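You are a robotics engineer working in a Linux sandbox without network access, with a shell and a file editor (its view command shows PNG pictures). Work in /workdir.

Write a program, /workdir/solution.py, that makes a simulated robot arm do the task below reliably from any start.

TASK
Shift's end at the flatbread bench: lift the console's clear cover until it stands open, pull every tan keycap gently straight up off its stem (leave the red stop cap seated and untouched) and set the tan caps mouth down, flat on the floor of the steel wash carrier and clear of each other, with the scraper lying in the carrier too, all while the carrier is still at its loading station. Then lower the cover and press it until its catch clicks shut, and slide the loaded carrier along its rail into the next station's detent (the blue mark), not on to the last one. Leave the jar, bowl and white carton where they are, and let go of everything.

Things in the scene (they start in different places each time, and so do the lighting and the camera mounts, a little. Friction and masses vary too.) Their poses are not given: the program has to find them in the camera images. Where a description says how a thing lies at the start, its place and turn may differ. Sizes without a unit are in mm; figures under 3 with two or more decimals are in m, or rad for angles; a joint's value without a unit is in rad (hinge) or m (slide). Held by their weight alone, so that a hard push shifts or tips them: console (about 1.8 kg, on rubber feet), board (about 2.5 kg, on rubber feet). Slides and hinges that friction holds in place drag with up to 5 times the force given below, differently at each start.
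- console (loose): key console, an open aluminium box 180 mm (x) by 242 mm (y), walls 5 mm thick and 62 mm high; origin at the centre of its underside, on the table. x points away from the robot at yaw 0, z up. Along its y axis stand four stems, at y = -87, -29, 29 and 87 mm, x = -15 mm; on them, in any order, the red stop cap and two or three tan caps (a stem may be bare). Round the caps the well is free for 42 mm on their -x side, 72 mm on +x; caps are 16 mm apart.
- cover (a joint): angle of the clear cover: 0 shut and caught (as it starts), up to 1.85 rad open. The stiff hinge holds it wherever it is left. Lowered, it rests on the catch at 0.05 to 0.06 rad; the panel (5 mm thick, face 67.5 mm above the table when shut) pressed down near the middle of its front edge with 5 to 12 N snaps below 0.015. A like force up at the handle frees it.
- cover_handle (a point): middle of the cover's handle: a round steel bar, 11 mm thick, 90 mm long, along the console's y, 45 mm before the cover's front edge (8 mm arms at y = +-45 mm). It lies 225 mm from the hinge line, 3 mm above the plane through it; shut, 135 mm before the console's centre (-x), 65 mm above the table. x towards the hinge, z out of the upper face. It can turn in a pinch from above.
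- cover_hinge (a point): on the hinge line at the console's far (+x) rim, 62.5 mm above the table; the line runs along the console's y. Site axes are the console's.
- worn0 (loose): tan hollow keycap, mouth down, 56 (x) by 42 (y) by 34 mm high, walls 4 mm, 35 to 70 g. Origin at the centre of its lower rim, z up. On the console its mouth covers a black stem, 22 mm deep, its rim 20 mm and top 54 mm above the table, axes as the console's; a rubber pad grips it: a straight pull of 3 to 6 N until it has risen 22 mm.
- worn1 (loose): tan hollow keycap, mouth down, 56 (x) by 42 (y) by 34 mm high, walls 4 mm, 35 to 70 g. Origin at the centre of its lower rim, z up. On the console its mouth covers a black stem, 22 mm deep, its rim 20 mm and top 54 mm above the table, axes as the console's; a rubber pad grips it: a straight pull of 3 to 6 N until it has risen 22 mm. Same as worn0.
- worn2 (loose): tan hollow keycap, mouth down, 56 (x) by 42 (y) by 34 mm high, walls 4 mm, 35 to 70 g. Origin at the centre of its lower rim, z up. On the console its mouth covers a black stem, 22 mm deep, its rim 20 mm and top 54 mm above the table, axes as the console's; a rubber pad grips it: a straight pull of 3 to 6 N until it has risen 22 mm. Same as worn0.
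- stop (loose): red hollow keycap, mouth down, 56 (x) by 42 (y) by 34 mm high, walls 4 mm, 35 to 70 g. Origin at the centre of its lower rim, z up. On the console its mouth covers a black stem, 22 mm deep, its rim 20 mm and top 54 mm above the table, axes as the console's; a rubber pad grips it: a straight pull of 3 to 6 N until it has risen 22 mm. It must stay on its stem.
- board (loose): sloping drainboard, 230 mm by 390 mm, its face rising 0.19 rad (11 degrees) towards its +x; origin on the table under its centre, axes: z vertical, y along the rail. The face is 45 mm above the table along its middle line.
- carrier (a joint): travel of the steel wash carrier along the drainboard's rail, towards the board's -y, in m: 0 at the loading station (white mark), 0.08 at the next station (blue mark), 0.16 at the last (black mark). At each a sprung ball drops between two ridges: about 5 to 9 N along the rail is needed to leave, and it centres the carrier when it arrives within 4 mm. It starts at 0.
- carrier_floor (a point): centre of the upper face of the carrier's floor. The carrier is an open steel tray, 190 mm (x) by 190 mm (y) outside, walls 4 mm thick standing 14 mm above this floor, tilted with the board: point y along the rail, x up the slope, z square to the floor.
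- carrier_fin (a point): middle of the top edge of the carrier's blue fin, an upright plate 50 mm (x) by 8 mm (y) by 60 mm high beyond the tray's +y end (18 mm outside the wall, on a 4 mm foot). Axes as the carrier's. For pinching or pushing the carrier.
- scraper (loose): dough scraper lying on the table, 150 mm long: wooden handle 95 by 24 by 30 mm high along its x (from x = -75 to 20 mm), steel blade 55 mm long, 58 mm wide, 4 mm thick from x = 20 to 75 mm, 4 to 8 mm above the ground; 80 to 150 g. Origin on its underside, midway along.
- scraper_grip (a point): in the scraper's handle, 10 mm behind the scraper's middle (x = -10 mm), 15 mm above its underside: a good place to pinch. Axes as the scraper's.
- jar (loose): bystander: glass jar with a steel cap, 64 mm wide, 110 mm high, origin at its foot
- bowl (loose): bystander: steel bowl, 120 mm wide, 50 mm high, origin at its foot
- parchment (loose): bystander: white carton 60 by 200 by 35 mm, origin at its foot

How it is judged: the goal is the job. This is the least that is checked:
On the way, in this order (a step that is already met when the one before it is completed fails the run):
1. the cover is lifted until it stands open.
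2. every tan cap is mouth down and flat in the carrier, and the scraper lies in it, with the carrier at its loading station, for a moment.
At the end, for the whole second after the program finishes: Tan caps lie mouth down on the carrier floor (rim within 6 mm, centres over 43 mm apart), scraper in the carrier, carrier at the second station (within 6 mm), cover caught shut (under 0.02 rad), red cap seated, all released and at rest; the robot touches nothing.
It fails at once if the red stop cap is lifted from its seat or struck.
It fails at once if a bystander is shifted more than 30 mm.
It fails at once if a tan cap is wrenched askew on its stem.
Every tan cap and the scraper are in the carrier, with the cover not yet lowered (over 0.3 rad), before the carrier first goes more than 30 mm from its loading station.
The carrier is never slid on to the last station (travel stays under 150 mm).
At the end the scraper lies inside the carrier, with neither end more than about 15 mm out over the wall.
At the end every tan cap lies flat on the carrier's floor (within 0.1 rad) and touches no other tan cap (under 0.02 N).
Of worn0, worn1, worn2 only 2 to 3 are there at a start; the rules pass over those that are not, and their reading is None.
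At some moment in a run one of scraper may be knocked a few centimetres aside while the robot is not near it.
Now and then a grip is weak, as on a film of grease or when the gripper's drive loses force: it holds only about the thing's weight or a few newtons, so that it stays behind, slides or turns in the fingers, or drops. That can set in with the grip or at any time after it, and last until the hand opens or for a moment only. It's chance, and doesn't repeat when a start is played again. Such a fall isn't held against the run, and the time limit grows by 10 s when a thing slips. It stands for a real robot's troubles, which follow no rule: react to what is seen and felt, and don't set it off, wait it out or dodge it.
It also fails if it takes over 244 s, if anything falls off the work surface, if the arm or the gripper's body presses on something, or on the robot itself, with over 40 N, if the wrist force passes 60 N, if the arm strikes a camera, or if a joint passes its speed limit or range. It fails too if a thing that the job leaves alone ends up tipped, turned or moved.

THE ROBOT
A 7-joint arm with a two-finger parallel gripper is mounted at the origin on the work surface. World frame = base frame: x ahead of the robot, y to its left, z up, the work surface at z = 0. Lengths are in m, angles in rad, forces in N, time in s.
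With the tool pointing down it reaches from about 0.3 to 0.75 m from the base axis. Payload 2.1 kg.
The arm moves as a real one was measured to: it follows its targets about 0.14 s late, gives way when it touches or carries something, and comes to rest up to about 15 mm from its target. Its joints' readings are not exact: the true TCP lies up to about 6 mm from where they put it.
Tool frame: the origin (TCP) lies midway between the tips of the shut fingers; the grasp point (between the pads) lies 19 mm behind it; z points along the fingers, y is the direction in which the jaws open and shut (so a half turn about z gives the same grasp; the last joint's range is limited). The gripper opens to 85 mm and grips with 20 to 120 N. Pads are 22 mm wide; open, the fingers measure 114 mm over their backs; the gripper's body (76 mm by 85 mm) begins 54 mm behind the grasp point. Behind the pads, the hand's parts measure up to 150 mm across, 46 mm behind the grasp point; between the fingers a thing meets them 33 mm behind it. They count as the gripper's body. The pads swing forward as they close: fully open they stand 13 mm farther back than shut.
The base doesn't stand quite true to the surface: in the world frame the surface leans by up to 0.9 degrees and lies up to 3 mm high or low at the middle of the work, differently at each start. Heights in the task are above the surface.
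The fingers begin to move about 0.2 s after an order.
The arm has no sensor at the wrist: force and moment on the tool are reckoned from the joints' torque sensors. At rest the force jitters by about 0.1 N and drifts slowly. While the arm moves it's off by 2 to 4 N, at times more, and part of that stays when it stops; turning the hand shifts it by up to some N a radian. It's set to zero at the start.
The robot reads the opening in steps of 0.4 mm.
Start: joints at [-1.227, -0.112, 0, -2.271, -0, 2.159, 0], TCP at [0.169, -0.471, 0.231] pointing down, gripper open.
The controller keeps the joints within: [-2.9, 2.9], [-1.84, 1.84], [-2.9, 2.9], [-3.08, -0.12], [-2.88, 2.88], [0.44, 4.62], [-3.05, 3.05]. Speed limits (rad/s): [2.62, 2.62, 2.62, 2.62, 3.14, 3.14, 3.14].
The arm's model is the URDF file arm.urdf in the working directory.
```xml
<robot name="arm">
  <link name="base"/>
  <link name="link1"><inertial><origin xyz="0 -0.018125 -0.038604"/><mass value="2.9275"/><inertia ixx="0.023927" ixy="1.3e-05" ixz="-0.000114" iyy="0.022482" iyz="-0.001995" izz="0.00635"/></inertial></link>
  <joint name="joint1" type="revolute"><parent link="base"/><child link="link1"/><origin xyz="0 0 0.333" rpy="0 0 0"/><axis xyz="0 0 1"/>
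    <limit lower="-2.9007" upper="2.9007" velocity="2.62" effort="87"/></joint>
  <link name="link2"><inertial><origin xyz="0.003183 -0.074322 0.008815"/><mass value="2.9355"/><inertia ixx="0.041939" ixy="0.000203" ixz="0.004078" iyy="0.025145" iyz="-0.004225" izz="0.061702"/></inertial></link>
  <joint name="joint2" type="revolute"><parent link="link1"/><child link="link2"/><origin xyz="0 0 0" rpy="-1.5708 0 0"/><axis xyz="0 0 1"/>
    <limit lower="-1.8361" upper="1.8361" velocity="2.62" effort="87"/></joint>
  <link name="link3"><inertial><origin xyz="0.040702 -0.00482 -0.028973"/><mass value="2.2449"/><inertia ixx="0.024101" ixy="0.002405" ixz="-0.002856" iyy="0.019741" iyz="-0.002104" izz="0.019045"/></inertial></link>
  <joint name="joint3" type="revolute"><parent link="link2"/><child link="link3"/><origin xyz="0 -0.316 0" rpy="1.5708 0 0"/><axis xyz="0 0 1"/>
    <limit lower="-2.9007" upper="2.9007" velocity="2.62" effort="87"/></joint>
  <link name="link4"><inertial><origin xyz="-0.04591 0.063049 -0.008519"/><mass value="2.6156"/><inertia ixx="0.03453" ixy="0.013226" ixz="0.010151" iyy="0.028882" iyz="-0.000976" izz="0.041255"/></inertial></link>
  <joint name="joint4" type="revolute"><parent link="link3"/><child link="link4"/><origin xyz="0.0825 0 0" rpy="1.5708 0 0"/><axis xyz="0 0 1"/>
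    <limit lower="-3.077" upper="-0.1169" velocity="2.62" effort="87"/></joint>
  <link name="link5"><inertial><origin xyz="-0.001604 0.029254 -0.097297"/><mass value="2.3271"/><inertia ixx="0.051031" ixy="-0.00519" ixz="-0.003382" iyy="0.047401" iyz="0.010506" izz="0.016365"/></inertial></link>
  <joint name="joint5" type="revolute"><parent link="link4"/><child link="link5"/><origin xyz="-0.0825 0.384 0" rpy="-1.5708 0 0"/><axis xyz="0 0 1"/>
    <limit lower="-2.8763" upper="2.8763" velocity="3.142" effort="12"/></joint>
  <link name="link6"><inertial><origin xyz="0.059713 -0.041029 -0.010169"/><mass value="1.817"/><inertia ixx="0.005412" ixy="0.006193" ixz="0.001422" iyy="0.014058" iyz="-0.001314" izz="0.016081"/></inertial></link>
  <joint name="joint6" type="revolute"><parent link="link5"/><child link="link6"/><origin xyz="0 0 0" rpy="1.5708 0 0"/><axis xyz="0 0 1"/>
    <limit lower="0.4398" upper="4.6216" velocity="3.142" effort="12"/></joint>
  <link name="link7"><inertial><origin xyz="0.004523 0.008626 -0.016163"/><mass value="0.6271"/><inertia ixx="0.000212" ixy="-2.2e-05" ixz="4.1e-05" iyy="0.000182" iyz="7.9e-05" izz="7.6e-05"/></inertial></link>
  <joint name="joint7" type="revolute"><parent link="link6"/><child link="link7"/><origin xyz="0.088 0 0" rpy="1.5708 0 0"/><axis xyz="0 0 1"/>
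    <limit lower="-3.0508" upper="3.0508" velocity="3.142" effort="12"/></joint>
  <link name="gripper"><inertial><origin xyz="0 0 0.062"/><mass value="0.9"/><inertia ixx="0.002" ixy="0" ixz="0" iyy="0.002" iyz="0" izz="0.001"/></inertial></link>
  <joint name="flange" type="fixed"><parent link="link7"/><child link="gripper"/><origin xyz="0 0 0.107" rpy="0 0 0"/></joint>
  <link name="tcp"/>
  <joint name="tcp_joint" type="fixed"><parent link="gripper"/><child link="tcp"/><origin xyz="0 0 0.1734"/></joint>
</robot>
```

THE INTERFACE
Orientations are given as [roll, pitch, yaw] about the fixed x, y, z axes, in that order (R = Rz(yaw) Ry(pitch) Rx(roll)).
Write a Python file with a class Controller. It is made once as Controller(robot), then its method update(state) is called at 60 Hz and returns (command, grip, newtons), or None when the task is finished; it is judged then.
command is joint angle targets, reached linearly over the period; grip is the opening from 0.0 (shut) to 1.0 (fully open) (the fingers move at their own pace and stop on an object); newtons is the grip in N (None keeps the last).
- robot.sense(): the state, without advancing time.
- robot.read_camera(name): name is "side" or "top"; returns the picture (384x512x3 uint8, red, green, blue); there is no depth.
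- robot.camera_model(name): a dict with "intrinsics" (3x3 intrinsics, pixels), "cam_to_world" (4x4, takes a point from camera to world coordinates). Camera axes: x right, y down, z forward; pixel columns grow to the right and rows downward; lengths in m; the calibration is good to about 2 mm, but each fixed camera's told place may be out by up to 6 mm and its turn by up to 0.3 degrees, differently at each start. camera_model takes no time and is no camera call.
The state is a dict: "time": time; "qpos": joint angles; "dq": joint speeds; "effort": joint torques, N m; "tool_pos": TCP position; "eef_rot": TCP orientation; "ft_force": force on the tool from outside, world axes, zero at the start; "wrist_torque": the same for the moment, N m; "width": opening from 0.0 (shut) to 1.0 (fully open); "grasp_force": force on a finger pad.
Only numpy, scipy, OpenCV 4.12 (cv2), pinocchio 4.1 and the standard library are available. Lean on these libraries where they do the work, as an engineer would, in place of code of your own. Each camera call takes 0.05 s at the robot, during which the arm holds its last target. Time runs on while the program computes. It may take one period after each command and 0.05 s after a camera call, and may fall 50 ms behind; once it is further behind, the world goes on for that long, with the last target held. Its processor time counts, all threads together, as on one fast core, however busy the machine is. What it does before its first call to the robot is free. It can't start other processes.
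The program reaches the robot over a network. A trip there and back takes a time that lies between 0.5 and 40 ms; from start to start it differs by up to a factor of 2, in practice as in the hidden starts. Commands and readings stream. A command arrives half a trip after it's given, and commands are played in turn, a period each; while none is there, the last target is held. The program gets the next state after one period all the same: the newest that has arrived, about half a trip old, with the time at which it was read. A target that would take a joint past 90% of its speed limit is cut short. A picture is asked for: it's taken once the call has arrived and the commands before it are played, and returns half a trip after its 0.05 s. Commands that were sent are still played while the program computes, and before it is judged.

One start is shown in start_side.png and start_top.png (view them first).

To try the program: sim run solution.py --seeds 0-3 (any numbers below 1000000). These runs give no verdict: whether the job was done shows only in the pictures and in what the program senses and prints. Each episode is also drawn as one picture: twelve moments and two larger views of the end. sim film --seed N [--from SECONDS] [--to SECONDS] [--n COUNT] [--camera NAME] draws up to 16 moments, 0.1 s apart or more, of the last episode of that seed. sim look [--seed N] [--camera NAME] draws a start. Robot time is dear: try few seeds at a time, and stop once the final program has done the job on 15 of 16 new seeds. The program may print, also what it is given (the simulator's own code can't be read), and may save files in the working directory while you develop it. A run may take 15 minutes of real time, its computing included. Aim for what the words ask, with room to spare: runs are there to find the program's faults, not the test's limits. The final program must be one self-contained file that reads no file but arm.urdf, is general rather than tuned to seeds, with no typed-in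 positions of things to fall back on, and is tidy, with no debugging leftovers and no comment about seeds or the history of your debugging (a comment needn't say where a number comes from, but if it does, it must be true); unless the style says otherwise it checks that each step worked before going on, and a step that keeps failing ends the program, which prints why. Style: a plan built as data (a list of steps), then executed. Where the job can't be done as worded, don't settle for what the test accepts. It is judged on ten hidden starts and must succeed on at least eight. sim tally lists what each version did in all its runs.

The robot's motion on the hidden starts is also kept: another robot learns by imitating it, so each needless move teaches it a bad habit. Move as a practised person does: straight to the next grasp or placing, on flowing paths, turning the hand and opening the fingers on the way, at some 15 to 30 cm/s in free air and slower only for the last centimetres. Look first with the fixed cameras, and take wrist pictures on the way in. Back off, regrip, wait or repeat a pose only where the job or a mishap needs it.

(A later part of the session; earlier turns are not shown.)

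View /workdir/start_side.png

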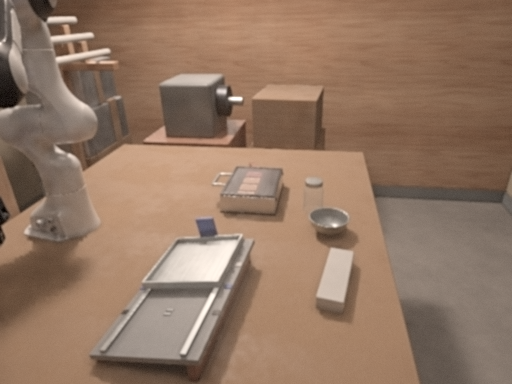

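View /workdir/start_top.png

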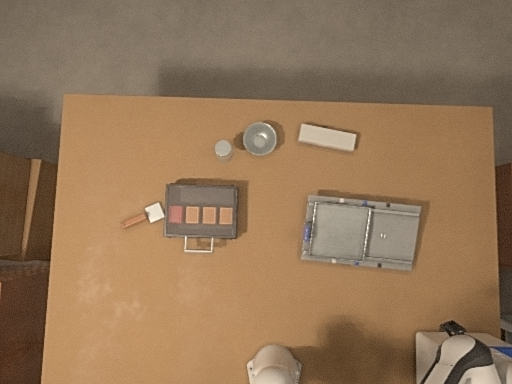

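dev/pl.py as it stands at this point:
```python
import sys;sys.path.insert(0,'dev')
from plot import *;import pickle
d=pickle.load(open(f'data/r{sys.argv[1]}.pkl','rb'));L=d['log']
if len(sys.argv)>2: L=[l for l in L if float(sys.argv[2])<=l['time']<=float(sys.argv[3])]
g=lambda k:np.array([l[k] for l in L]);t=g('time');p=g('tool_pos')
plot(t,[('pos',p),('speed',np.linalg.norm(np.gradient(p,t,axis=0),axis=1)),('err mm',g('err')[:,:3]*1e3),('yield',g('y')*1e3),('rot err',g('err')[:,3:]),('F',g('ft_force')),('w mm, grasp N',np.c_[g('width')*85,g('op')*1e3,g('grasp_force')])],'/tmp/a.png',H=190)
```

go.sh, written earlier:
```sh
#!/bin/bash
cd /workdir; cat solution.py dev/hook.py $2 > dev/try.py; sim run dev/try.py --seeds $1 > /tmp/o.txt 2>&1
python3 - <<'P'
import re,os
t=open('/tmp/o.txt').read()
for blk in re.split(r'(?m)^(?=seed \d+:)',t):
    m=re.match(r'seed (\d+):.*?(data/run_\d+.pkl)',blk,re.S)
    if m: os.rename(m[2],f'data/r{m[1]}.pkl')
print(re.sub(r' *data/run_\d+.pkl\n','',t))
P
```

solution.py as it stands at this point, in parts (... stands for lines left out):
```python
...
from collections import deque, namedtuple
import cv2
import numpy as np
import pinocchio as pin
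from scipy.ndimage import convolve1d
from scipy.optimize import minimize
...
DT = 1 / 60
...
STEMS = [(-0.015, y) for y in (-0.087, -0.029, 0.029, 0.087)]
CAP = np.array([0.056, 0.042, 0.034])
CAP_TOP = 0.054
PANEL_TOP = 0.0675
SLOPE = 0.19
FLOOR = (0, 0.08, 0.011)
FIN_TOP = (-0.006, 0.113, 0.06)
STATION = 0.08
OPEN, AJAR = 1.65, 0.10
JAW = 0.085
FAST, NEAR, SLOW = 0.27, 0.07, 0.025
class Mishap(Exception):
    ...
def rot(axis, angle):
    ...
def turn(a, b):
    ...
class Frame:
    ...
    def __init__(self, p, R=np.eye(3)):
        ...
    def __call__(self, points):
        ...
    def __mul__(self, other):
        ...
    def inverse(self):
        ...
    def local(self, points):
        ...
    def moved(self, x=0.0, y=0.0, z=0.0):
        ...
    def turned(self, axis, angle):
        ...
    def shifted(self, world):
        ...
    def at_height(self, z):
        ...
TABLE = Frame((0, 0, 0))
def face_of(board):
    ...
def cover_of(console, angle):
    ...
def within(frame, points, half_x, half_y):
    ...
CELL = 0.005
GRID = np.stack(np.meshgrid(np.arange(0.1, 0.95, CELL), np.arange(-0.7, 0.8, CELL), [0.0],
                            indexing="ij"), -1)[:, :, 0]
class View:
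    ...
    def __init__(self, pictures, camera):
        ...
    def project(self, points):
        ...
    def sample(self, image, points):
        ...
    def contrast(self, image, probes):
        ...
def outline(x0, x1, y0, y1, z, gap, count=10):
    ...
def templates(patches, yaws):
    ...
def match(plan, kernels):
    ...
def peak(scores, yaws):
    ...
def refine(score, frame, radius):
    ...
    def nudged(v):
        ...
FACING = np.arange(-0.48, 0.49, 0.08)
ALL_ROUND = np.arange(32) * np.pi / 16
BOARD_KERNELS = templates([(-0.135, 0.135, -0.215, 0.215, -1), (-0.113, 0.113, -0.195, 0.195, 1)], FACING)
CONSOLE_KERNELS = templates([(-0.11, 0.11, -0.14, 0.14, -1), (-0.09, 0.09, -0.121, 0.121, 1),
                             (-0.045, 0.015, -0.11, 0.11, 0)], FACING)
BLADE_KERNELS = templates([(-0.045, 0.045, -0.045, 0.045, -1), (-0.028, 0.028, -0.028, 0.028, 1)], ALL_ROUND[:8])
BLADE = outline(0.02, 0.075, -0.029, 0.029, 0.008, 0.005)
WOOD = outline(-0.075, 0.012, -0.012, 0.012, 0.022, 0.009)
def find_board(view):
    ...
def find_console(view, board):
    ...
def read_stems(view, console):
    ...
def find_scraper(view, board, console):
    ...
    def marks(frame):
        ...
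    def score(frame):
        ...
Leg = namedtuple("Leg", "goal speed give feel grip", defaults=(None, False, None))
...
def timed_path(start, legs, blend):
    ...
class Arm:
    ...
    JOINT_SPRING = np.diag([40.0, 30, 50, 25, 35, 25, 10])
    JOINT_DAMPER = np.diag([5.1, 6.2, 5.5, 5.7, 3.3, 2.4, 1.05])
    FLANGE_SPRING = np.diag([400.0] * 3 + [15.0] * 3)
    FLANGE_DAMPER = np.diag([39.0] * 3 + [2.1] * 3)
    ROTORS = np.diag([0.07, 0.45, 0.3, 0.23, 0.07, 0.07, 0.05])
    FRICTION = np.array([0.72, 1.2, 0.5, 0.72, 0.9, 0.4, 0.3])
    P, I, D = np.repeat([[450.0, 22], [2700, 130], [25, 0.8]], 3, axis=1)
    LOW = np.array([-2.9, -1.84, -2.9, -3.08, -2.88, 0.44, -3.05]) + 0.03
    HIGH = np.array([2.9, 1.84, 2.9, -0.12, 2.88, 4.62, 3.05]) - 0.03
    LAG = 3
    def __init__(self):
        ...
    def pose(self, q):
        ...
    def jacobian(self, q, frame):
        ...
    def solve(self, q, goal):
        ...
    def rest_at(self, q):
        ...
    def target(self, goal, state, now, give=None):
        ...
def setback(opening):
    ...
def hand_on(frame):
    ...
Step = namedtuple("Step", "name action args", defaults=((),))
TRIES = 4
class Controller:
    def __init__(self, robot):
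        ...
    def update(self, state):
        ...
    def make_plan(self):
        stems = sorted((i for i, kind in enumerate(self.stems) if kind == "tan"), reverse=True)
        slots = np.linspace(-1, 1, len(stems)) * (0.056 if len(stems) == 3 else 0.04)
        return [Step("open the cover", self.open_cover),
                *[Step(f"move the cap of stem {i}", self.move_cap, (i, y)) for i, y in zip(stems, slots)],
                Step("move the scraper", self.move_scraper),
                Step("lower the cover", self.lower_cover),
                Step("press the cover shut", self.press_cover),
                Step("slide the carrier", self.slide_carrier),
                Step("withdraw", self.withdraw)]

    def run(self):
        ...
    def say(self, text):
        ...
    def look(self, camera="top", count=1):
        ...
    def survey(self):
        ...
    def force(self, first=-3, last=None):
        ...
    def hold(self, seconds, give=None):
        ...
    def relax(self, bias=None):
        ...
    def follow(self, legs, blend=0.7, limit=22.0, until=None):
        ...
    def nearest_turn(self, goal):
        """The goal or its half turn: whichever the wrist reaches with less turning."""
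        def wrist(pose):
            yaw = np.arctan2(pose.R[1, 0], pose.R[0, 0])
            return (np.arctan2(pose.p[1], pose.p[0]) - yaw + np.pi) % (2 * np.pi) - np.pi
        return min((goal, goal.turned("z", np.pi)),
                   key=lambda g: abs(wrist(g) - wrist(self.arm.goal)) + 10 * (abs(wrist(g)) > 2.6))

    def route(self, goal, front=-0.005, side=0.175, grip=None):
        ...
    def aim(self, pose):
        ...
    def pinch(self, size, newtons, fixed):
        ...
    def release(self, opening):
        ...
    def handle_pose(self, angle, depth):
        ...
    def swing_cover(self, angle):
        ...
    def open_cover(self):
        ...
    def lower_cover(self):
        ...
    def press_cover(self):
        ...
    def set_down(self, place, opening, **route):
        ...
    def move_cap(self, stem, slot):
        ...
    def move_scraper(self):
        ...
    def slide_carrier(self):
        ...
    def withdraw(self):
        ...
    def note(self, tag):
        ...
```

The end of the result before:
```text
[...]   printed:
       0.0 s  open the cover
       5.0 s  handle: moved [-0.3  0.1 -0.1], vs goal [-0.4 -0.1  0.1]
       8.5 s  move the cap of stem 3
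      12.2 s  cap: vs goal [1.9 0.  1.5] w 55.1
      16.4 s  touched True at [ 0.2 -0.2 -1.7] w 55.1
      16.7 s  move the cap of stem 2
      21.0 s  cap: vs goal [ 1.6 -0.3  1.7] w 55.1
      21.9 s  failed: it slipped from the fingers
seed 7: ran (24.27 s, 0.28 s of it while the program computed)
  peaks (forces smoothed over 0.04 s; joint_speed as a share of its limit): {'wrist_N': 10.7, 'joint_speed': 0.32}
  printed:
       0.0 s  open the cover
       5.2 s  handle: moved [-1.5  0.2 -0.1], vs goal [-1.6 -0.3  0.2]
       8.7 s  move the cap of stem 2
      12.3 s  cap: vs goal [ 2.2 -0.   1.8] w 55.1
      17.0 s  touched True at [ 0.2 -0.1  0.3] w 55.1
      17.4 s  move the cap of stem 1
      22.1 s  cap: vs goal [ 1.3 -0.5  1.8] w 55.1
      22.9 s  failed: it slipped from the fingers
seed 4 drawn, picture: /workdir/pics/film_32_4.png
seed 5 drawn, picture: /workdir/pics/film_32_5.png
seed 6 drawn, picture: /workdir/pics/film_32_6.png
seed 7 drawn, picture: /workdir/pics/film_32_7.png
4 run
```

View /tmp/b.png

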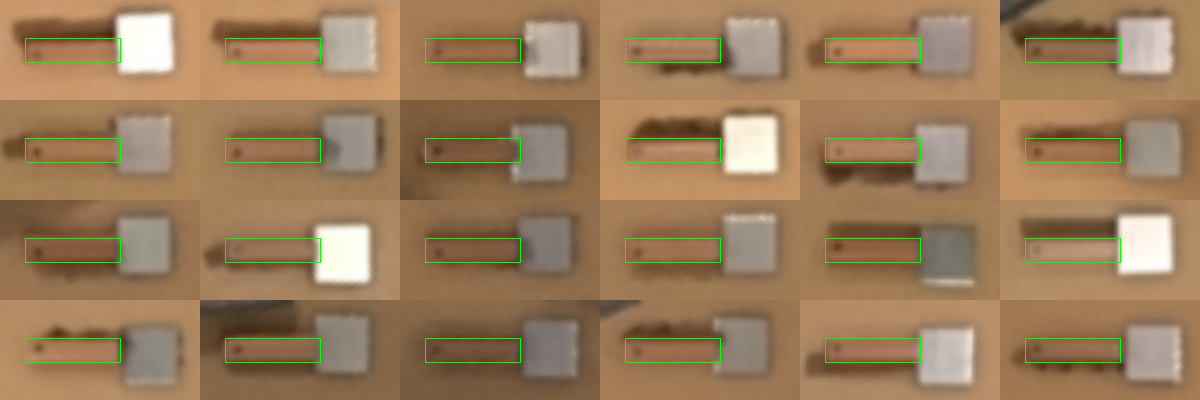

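```bash
cd /workdir; python3 dev/pl.py 6 19.5 24; cp /tmp/a.png /tmp/c.png; python3 dev/pl.py 7 20.5 24; python3 -c "
import cv2,numpy as np
cv2.imwrite('/tmp/c.png',cv2.resize(np.hstack([cv2.imread('/tmp/c.png'),cv2.imread('/tmp/a.png')]),None,fx=.55,fy=.75,interpolation=cv2.INTER_AREA))
import pickle
ims=[]
for s in (4,5):
  d=pickle.load(open(f'data/r{s}.pkl','rb'))
  print([(p['tag'],p['cam']) for p in d['pics']][:3])
  for cam in ('top','side'):
    P=[p['im'][...,::-1] for p in d['pics'] if p['cam']==cam and p['tag'] in('handle','over scraper','end')]
    ims.append(np.hstack(P))
cv2.imwrite('/tmp/b.png',np.vstack(ims))
"; python3 dev/pl.py 5 41 62
```

View /tmp/c.png

View /tmp/b.png

View /tmp/a.png

```text
[('look', 'top'), ('look', 'top'), ('handle', 'top')]
[('look', 'top'), ('look', 'top'), ('handle', 'top')]
```

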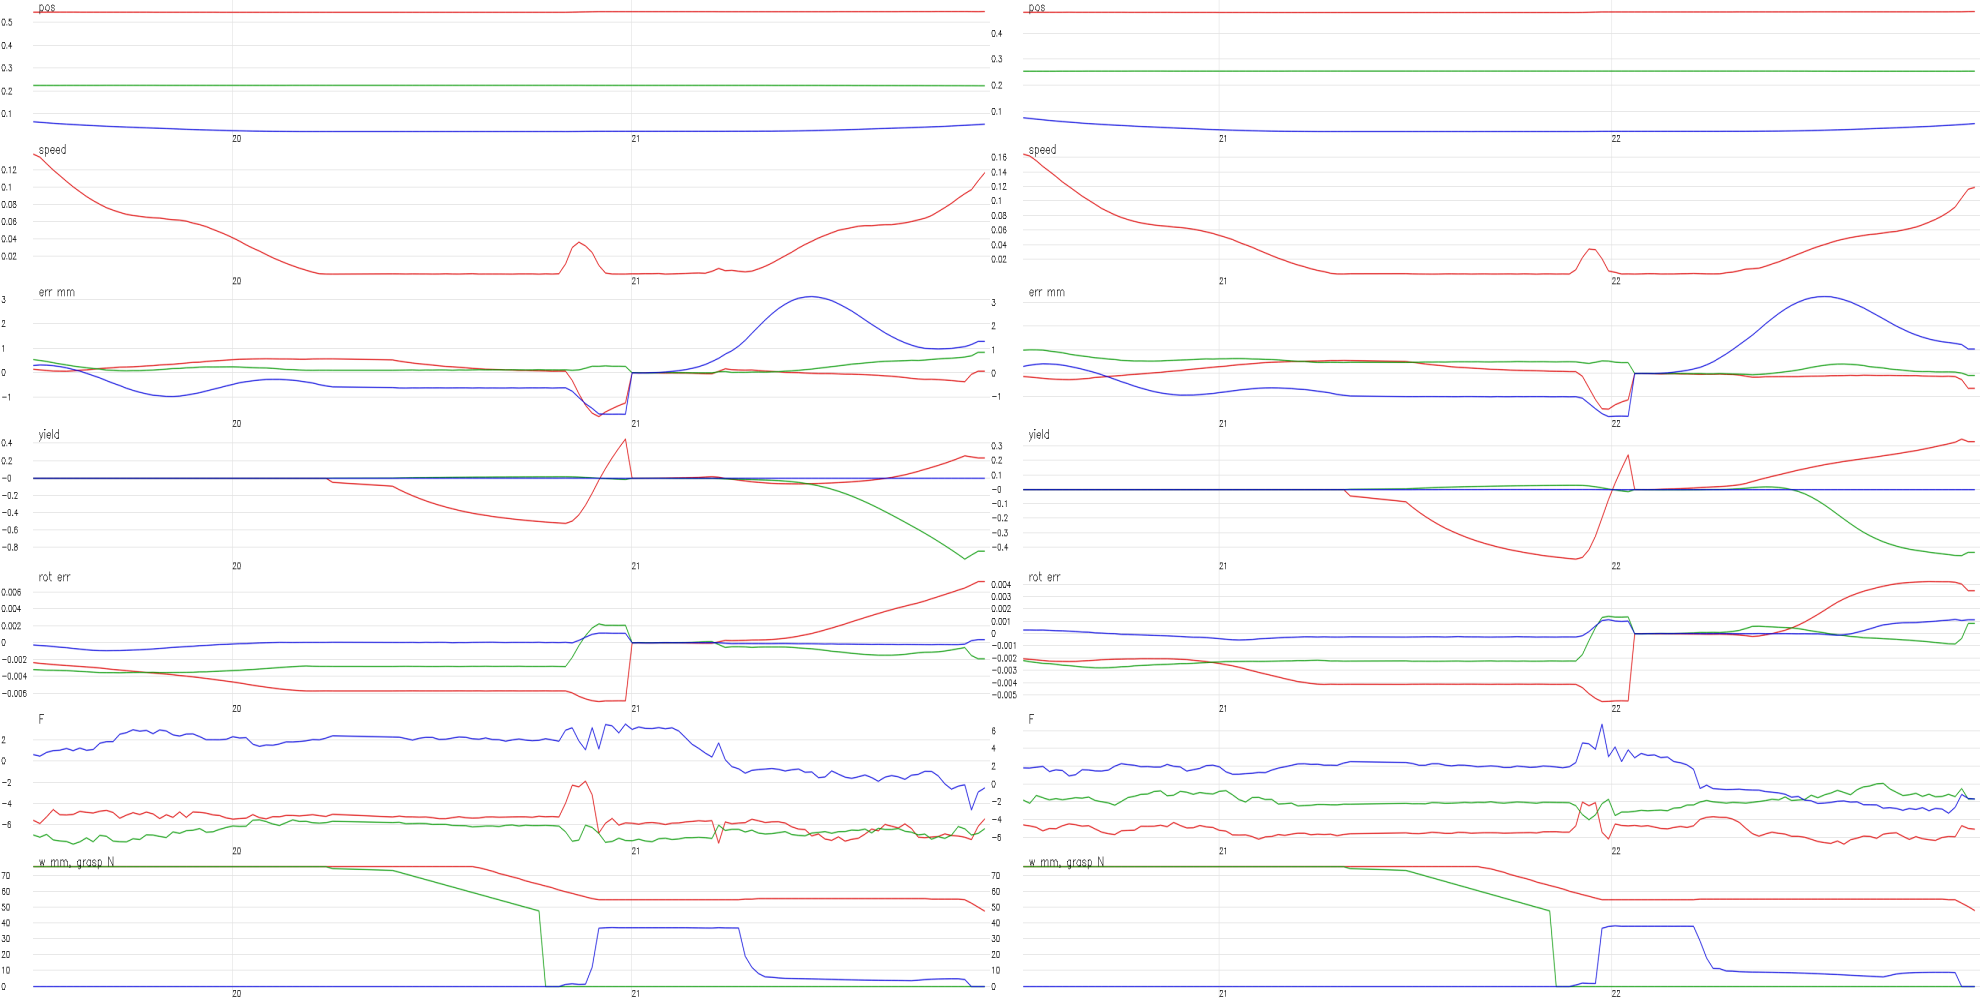

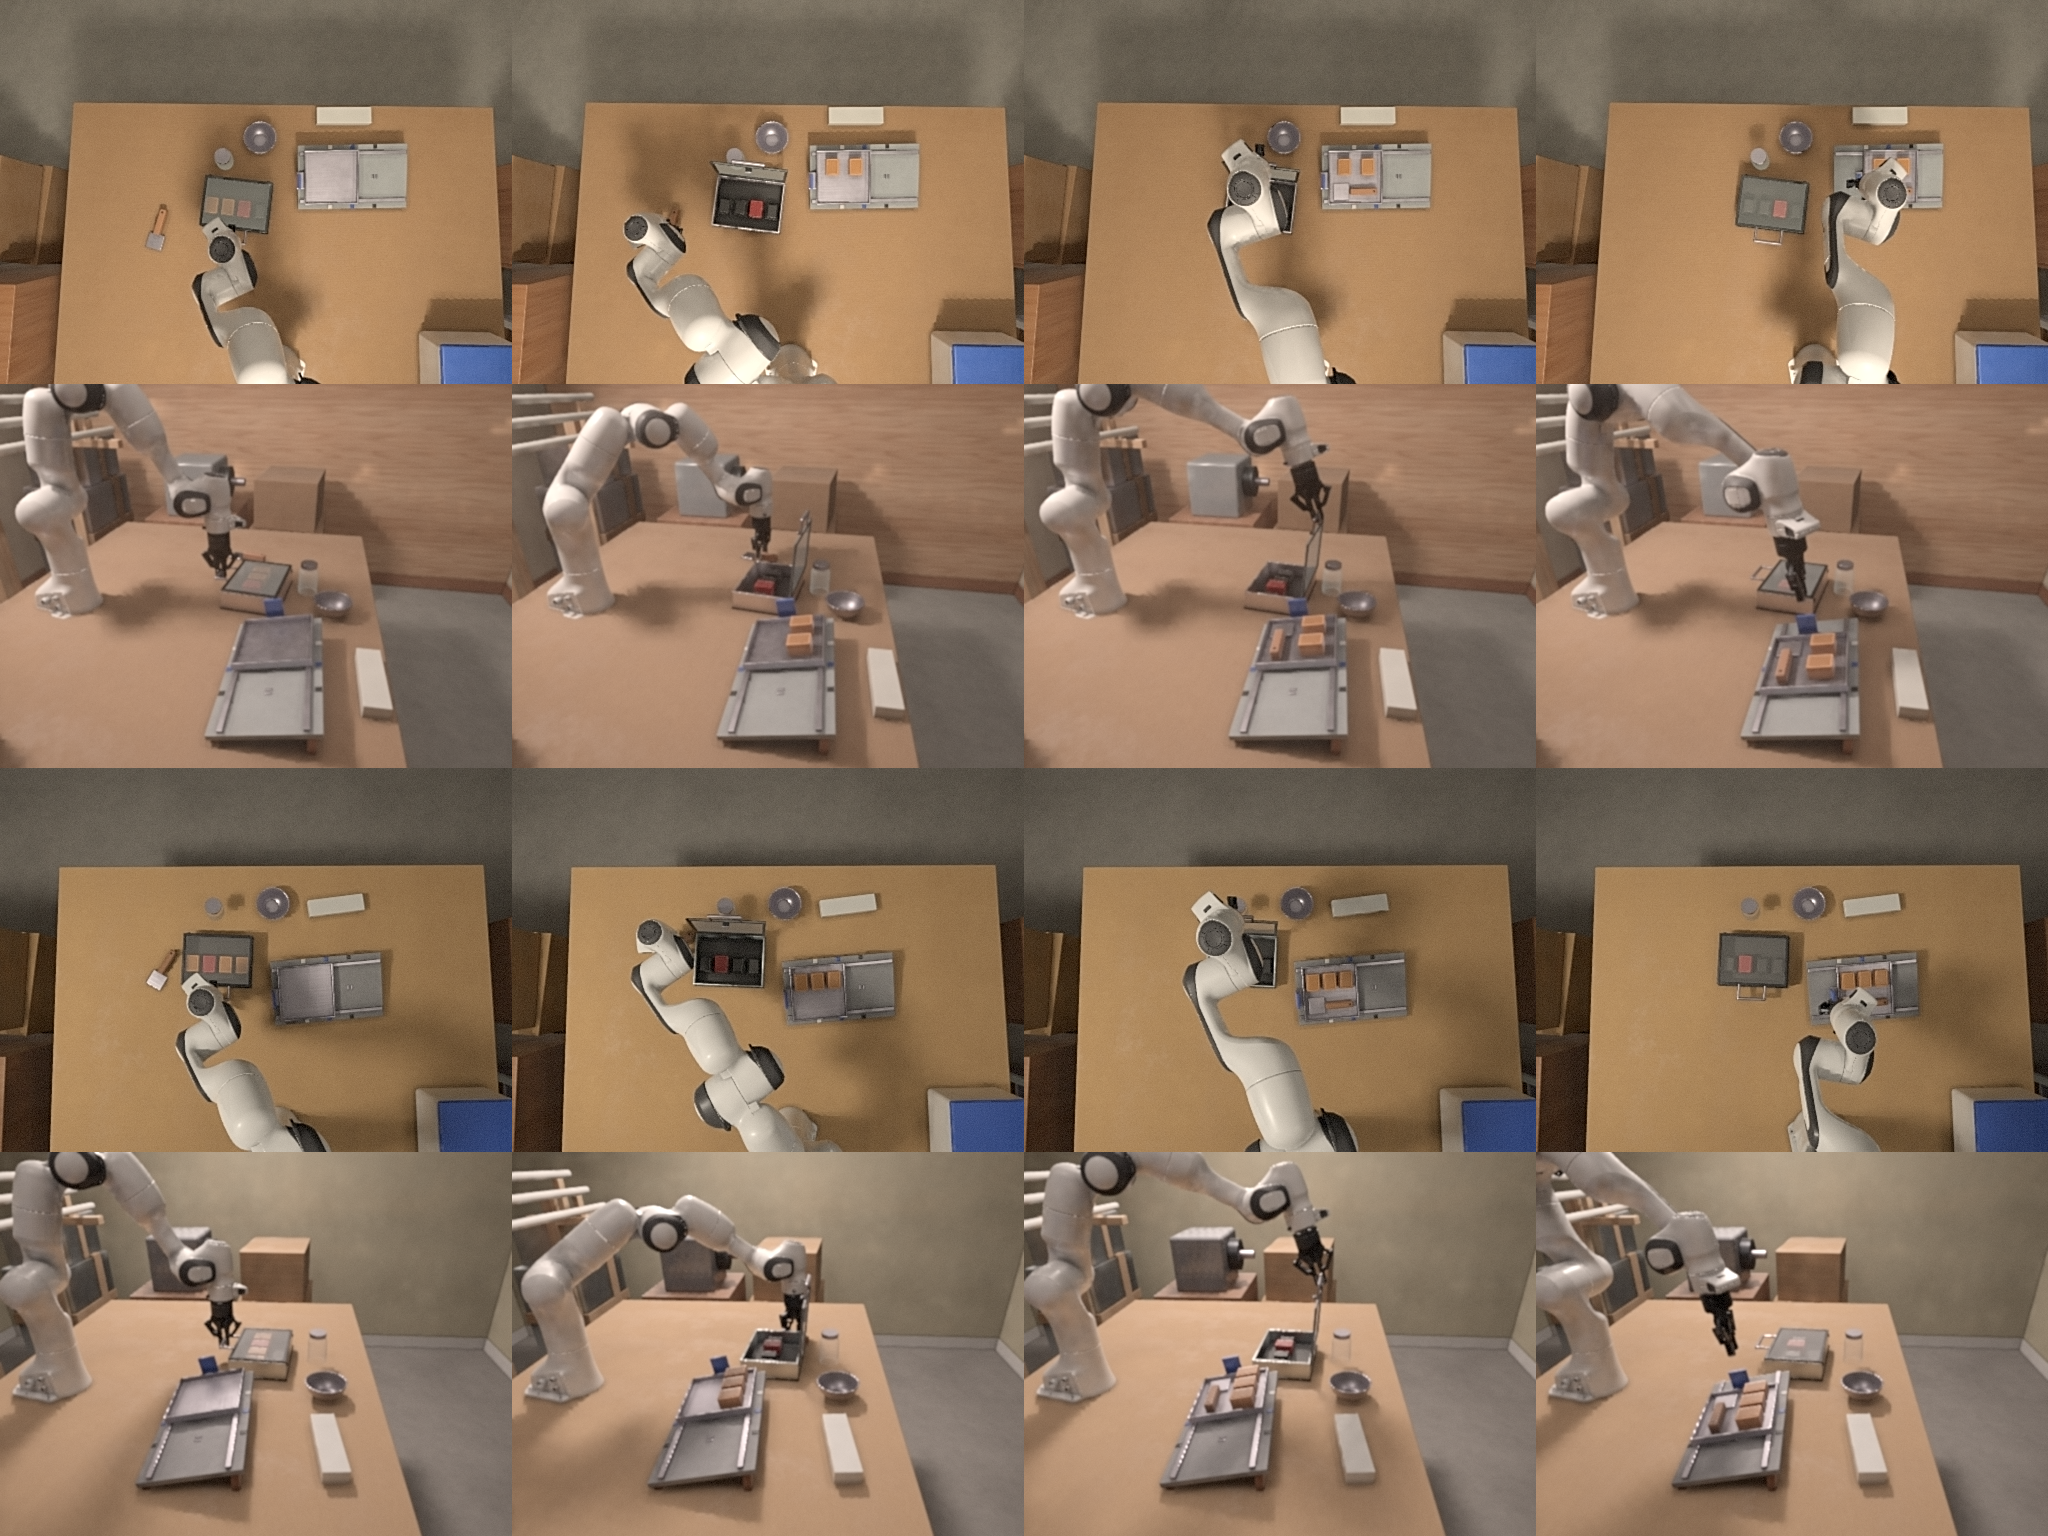

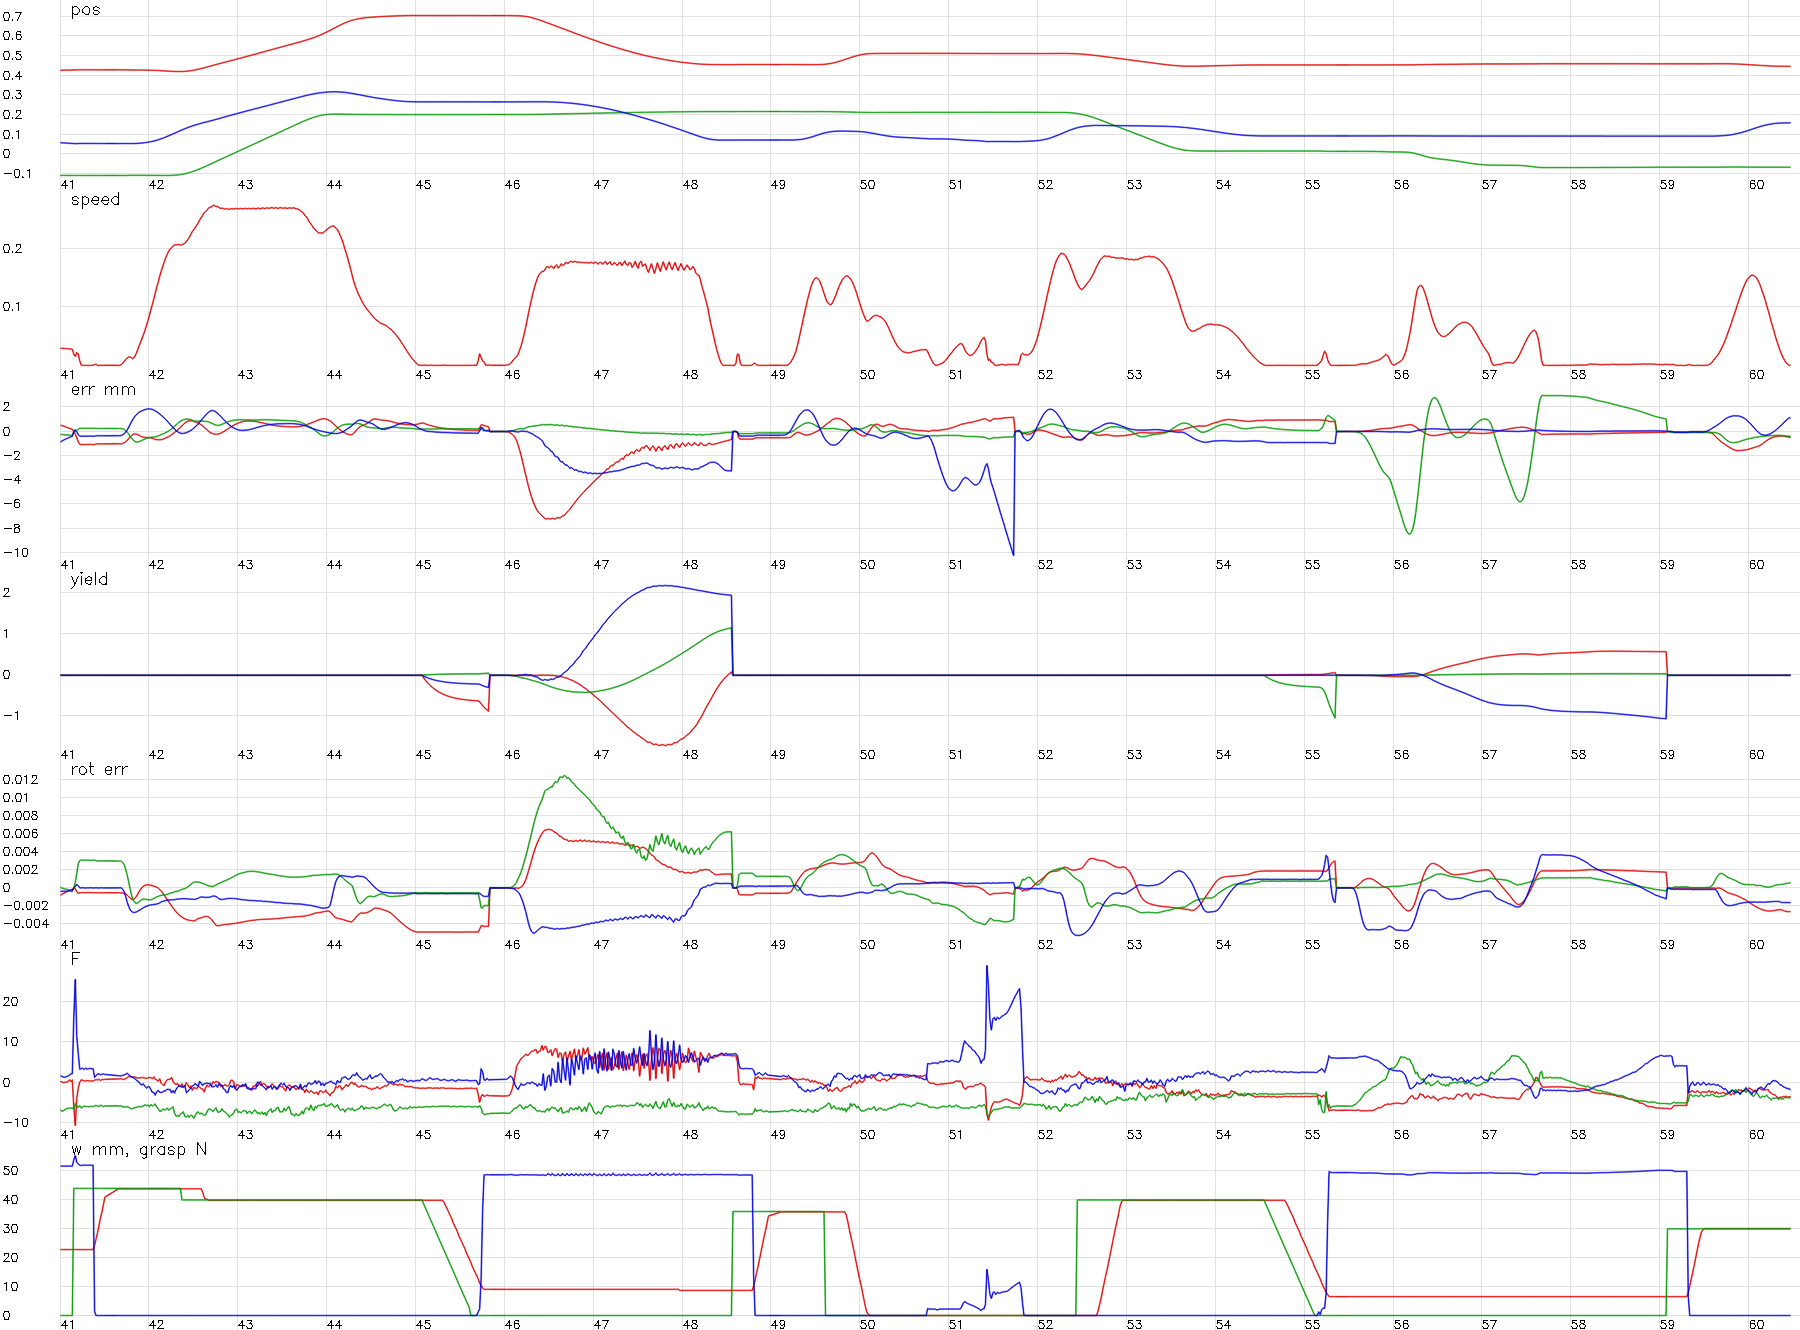

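```bash
cd /workdir; python3 - <<'E'
s=open('solution.py').read()
s=s.replace("key=lambda g: abs(wrist(g) - wrist(self.arm.goal)) + 10","key=lambda g: np.linalg.norm(turn(self.arm.goal.R, g.R)) + 10")
s=s.replace('if kind == "tan"), reverse=True)','if kind == "tan"))')
open('solution.py','w').write(s)
E
cat > dev/drop.py <<'E'
_C2 = Controller
class Controller(_C2):
    def make_plan(s):
        s.rng=np.random.default_rng(int(s.console.p[0]*1e6))
        return super().make_plan()[:-4]
    def set_down(s, place, opening, **route):
        over = place.moved(z=-(s.cruise - place.p[2]))
        y=s.now.p[1]+(over.p[1]-s.now.p[1])*s.rng.uniform(0.02,.95)
        def until():
            if s.now.p[1]<y+.04 and s.now.p[2]>.1: s.carrying=None; s.opening=opening-.012
            return s.carrying is None and s.state['grasp_force']<1
        try: yield from s.follow(s.route(over, **route)+[Leg(place.moved(z=-.04),.1)],until=until)
        except Mishap as m: s.say(str(m))
        s.carrying=None
        s.say(f'dropped at {s.now.p*1000}')
        s.arm.rest_at(s.arm.q); yield from s.hold(.3)
        s.exit=[]
        yield from s.follow([Leg(Frame((.31,s.now.p[1]*.5,.22),s.now.R),FAST)])
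        s.note('drop');s.note('drop2')
E
dev/go.sh 8-11 dev/drop.py | grep -v "vs goal\|move the"; python3 -c "
import cv2,numpy as np,pickle
ims=[]
for s in (8,9,10,11):
  d=pickle.load(open(f'data/r{s}.pkl','rb'))
  P=[p['im'][...,::-1] for p in d['pics'] if p['tag']=='drop']
  ims.append(np.hstack([cv2.resize(P[-2][130:310,130:430],None,fx=3,fy=3,interpolation=cv2.INTER_CUBIC),cv2.resize(P[-1][150:330,130:360],None,fx=3,fy=3,interpolation=cv2.INTER_CUBIC)]))
cv2.imwrite('/tmp/b.png',np.vstack(ims))
"
```

View /tmp/b.png

```text
seed 8: ran (33.19 s, 0.57 s of it while the program computed)
  peaks (forces smoothed over 0.04 s; joint_speed as a share of its limit): {'wrist_N': 14.67, 'joint_speed': 0.41}
  printed:
       0.0 s  open the cover
      14.0 s  dropped at [557.9  26.4 147.8]
      21.6 s  dropped at [547.  141.7 147.9]
      29.7 s  dropped at [442.6 379.7 128.5]
seed 9: ran (42.78 s, 0.41 s of it while the program computed)
  peaks (forces smoothed over 0.04 s; joint_speed as a share of its limit): {'wrist_N': 18.58, 'joint_speed': 0.47}
  printed:
       0.0 s  open the cover
      14.2 s  dropped at [ 589.4 -224.   146.4]
      22.0 s  dropped at [ 569.9 -122.3  148.2]
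      29.9 s  dropped at [551.9 -36.1 148.2]
      39.8 s  dropped at [426.3  -2.4 141.9]
seed 10: ran (33.53 s, 0.38 s of it while the program computed)
  peaks (forces smoothed over 0.04 s; joint_speed as a share of its limit): {'wrist_N': 9.44, 'joint_speed': 0.42}
  printed:
       0.0 s  open the cover
      13.1 s  it slipped from the fingers
      13.1 s  dropped at [561.5 172.3  54.1]
      21.6 s  dropped at [ 624.8 -178.7  147.5]
      30.3 s  dropped at [455.7 278.2 131.2]
seed 11: ran (41.56 s, 0.45 s of it while the program computed)
  peaks (forces smoothed over 0.04 s; joint_speed as a share of its limit): {'wrist_N': 9.48, 'joint_speed': 0.45}
  printed:
       0.0 s  open the cover
      13.5 s  dropped at [535.  -36.8 148.2]
      20.9 s  dropped at [ 513.1 -132.6  147.4]
      28.2 s  dropped at [532.4  12.3 147.7]
      38.5 s  dropped at [ 412.9 -132.9  145.9]
seed 8 drawn, picture: /workdir/pics/film_36_8.png
seed 9 drawn, picture: /workdir/pics/film_36_9.png
seed 10 drawn, picture: /workdir/pics/film_36_10.png
seed 11 drawn, picture: /workdir/pics/film_36_11.png
4 run
```

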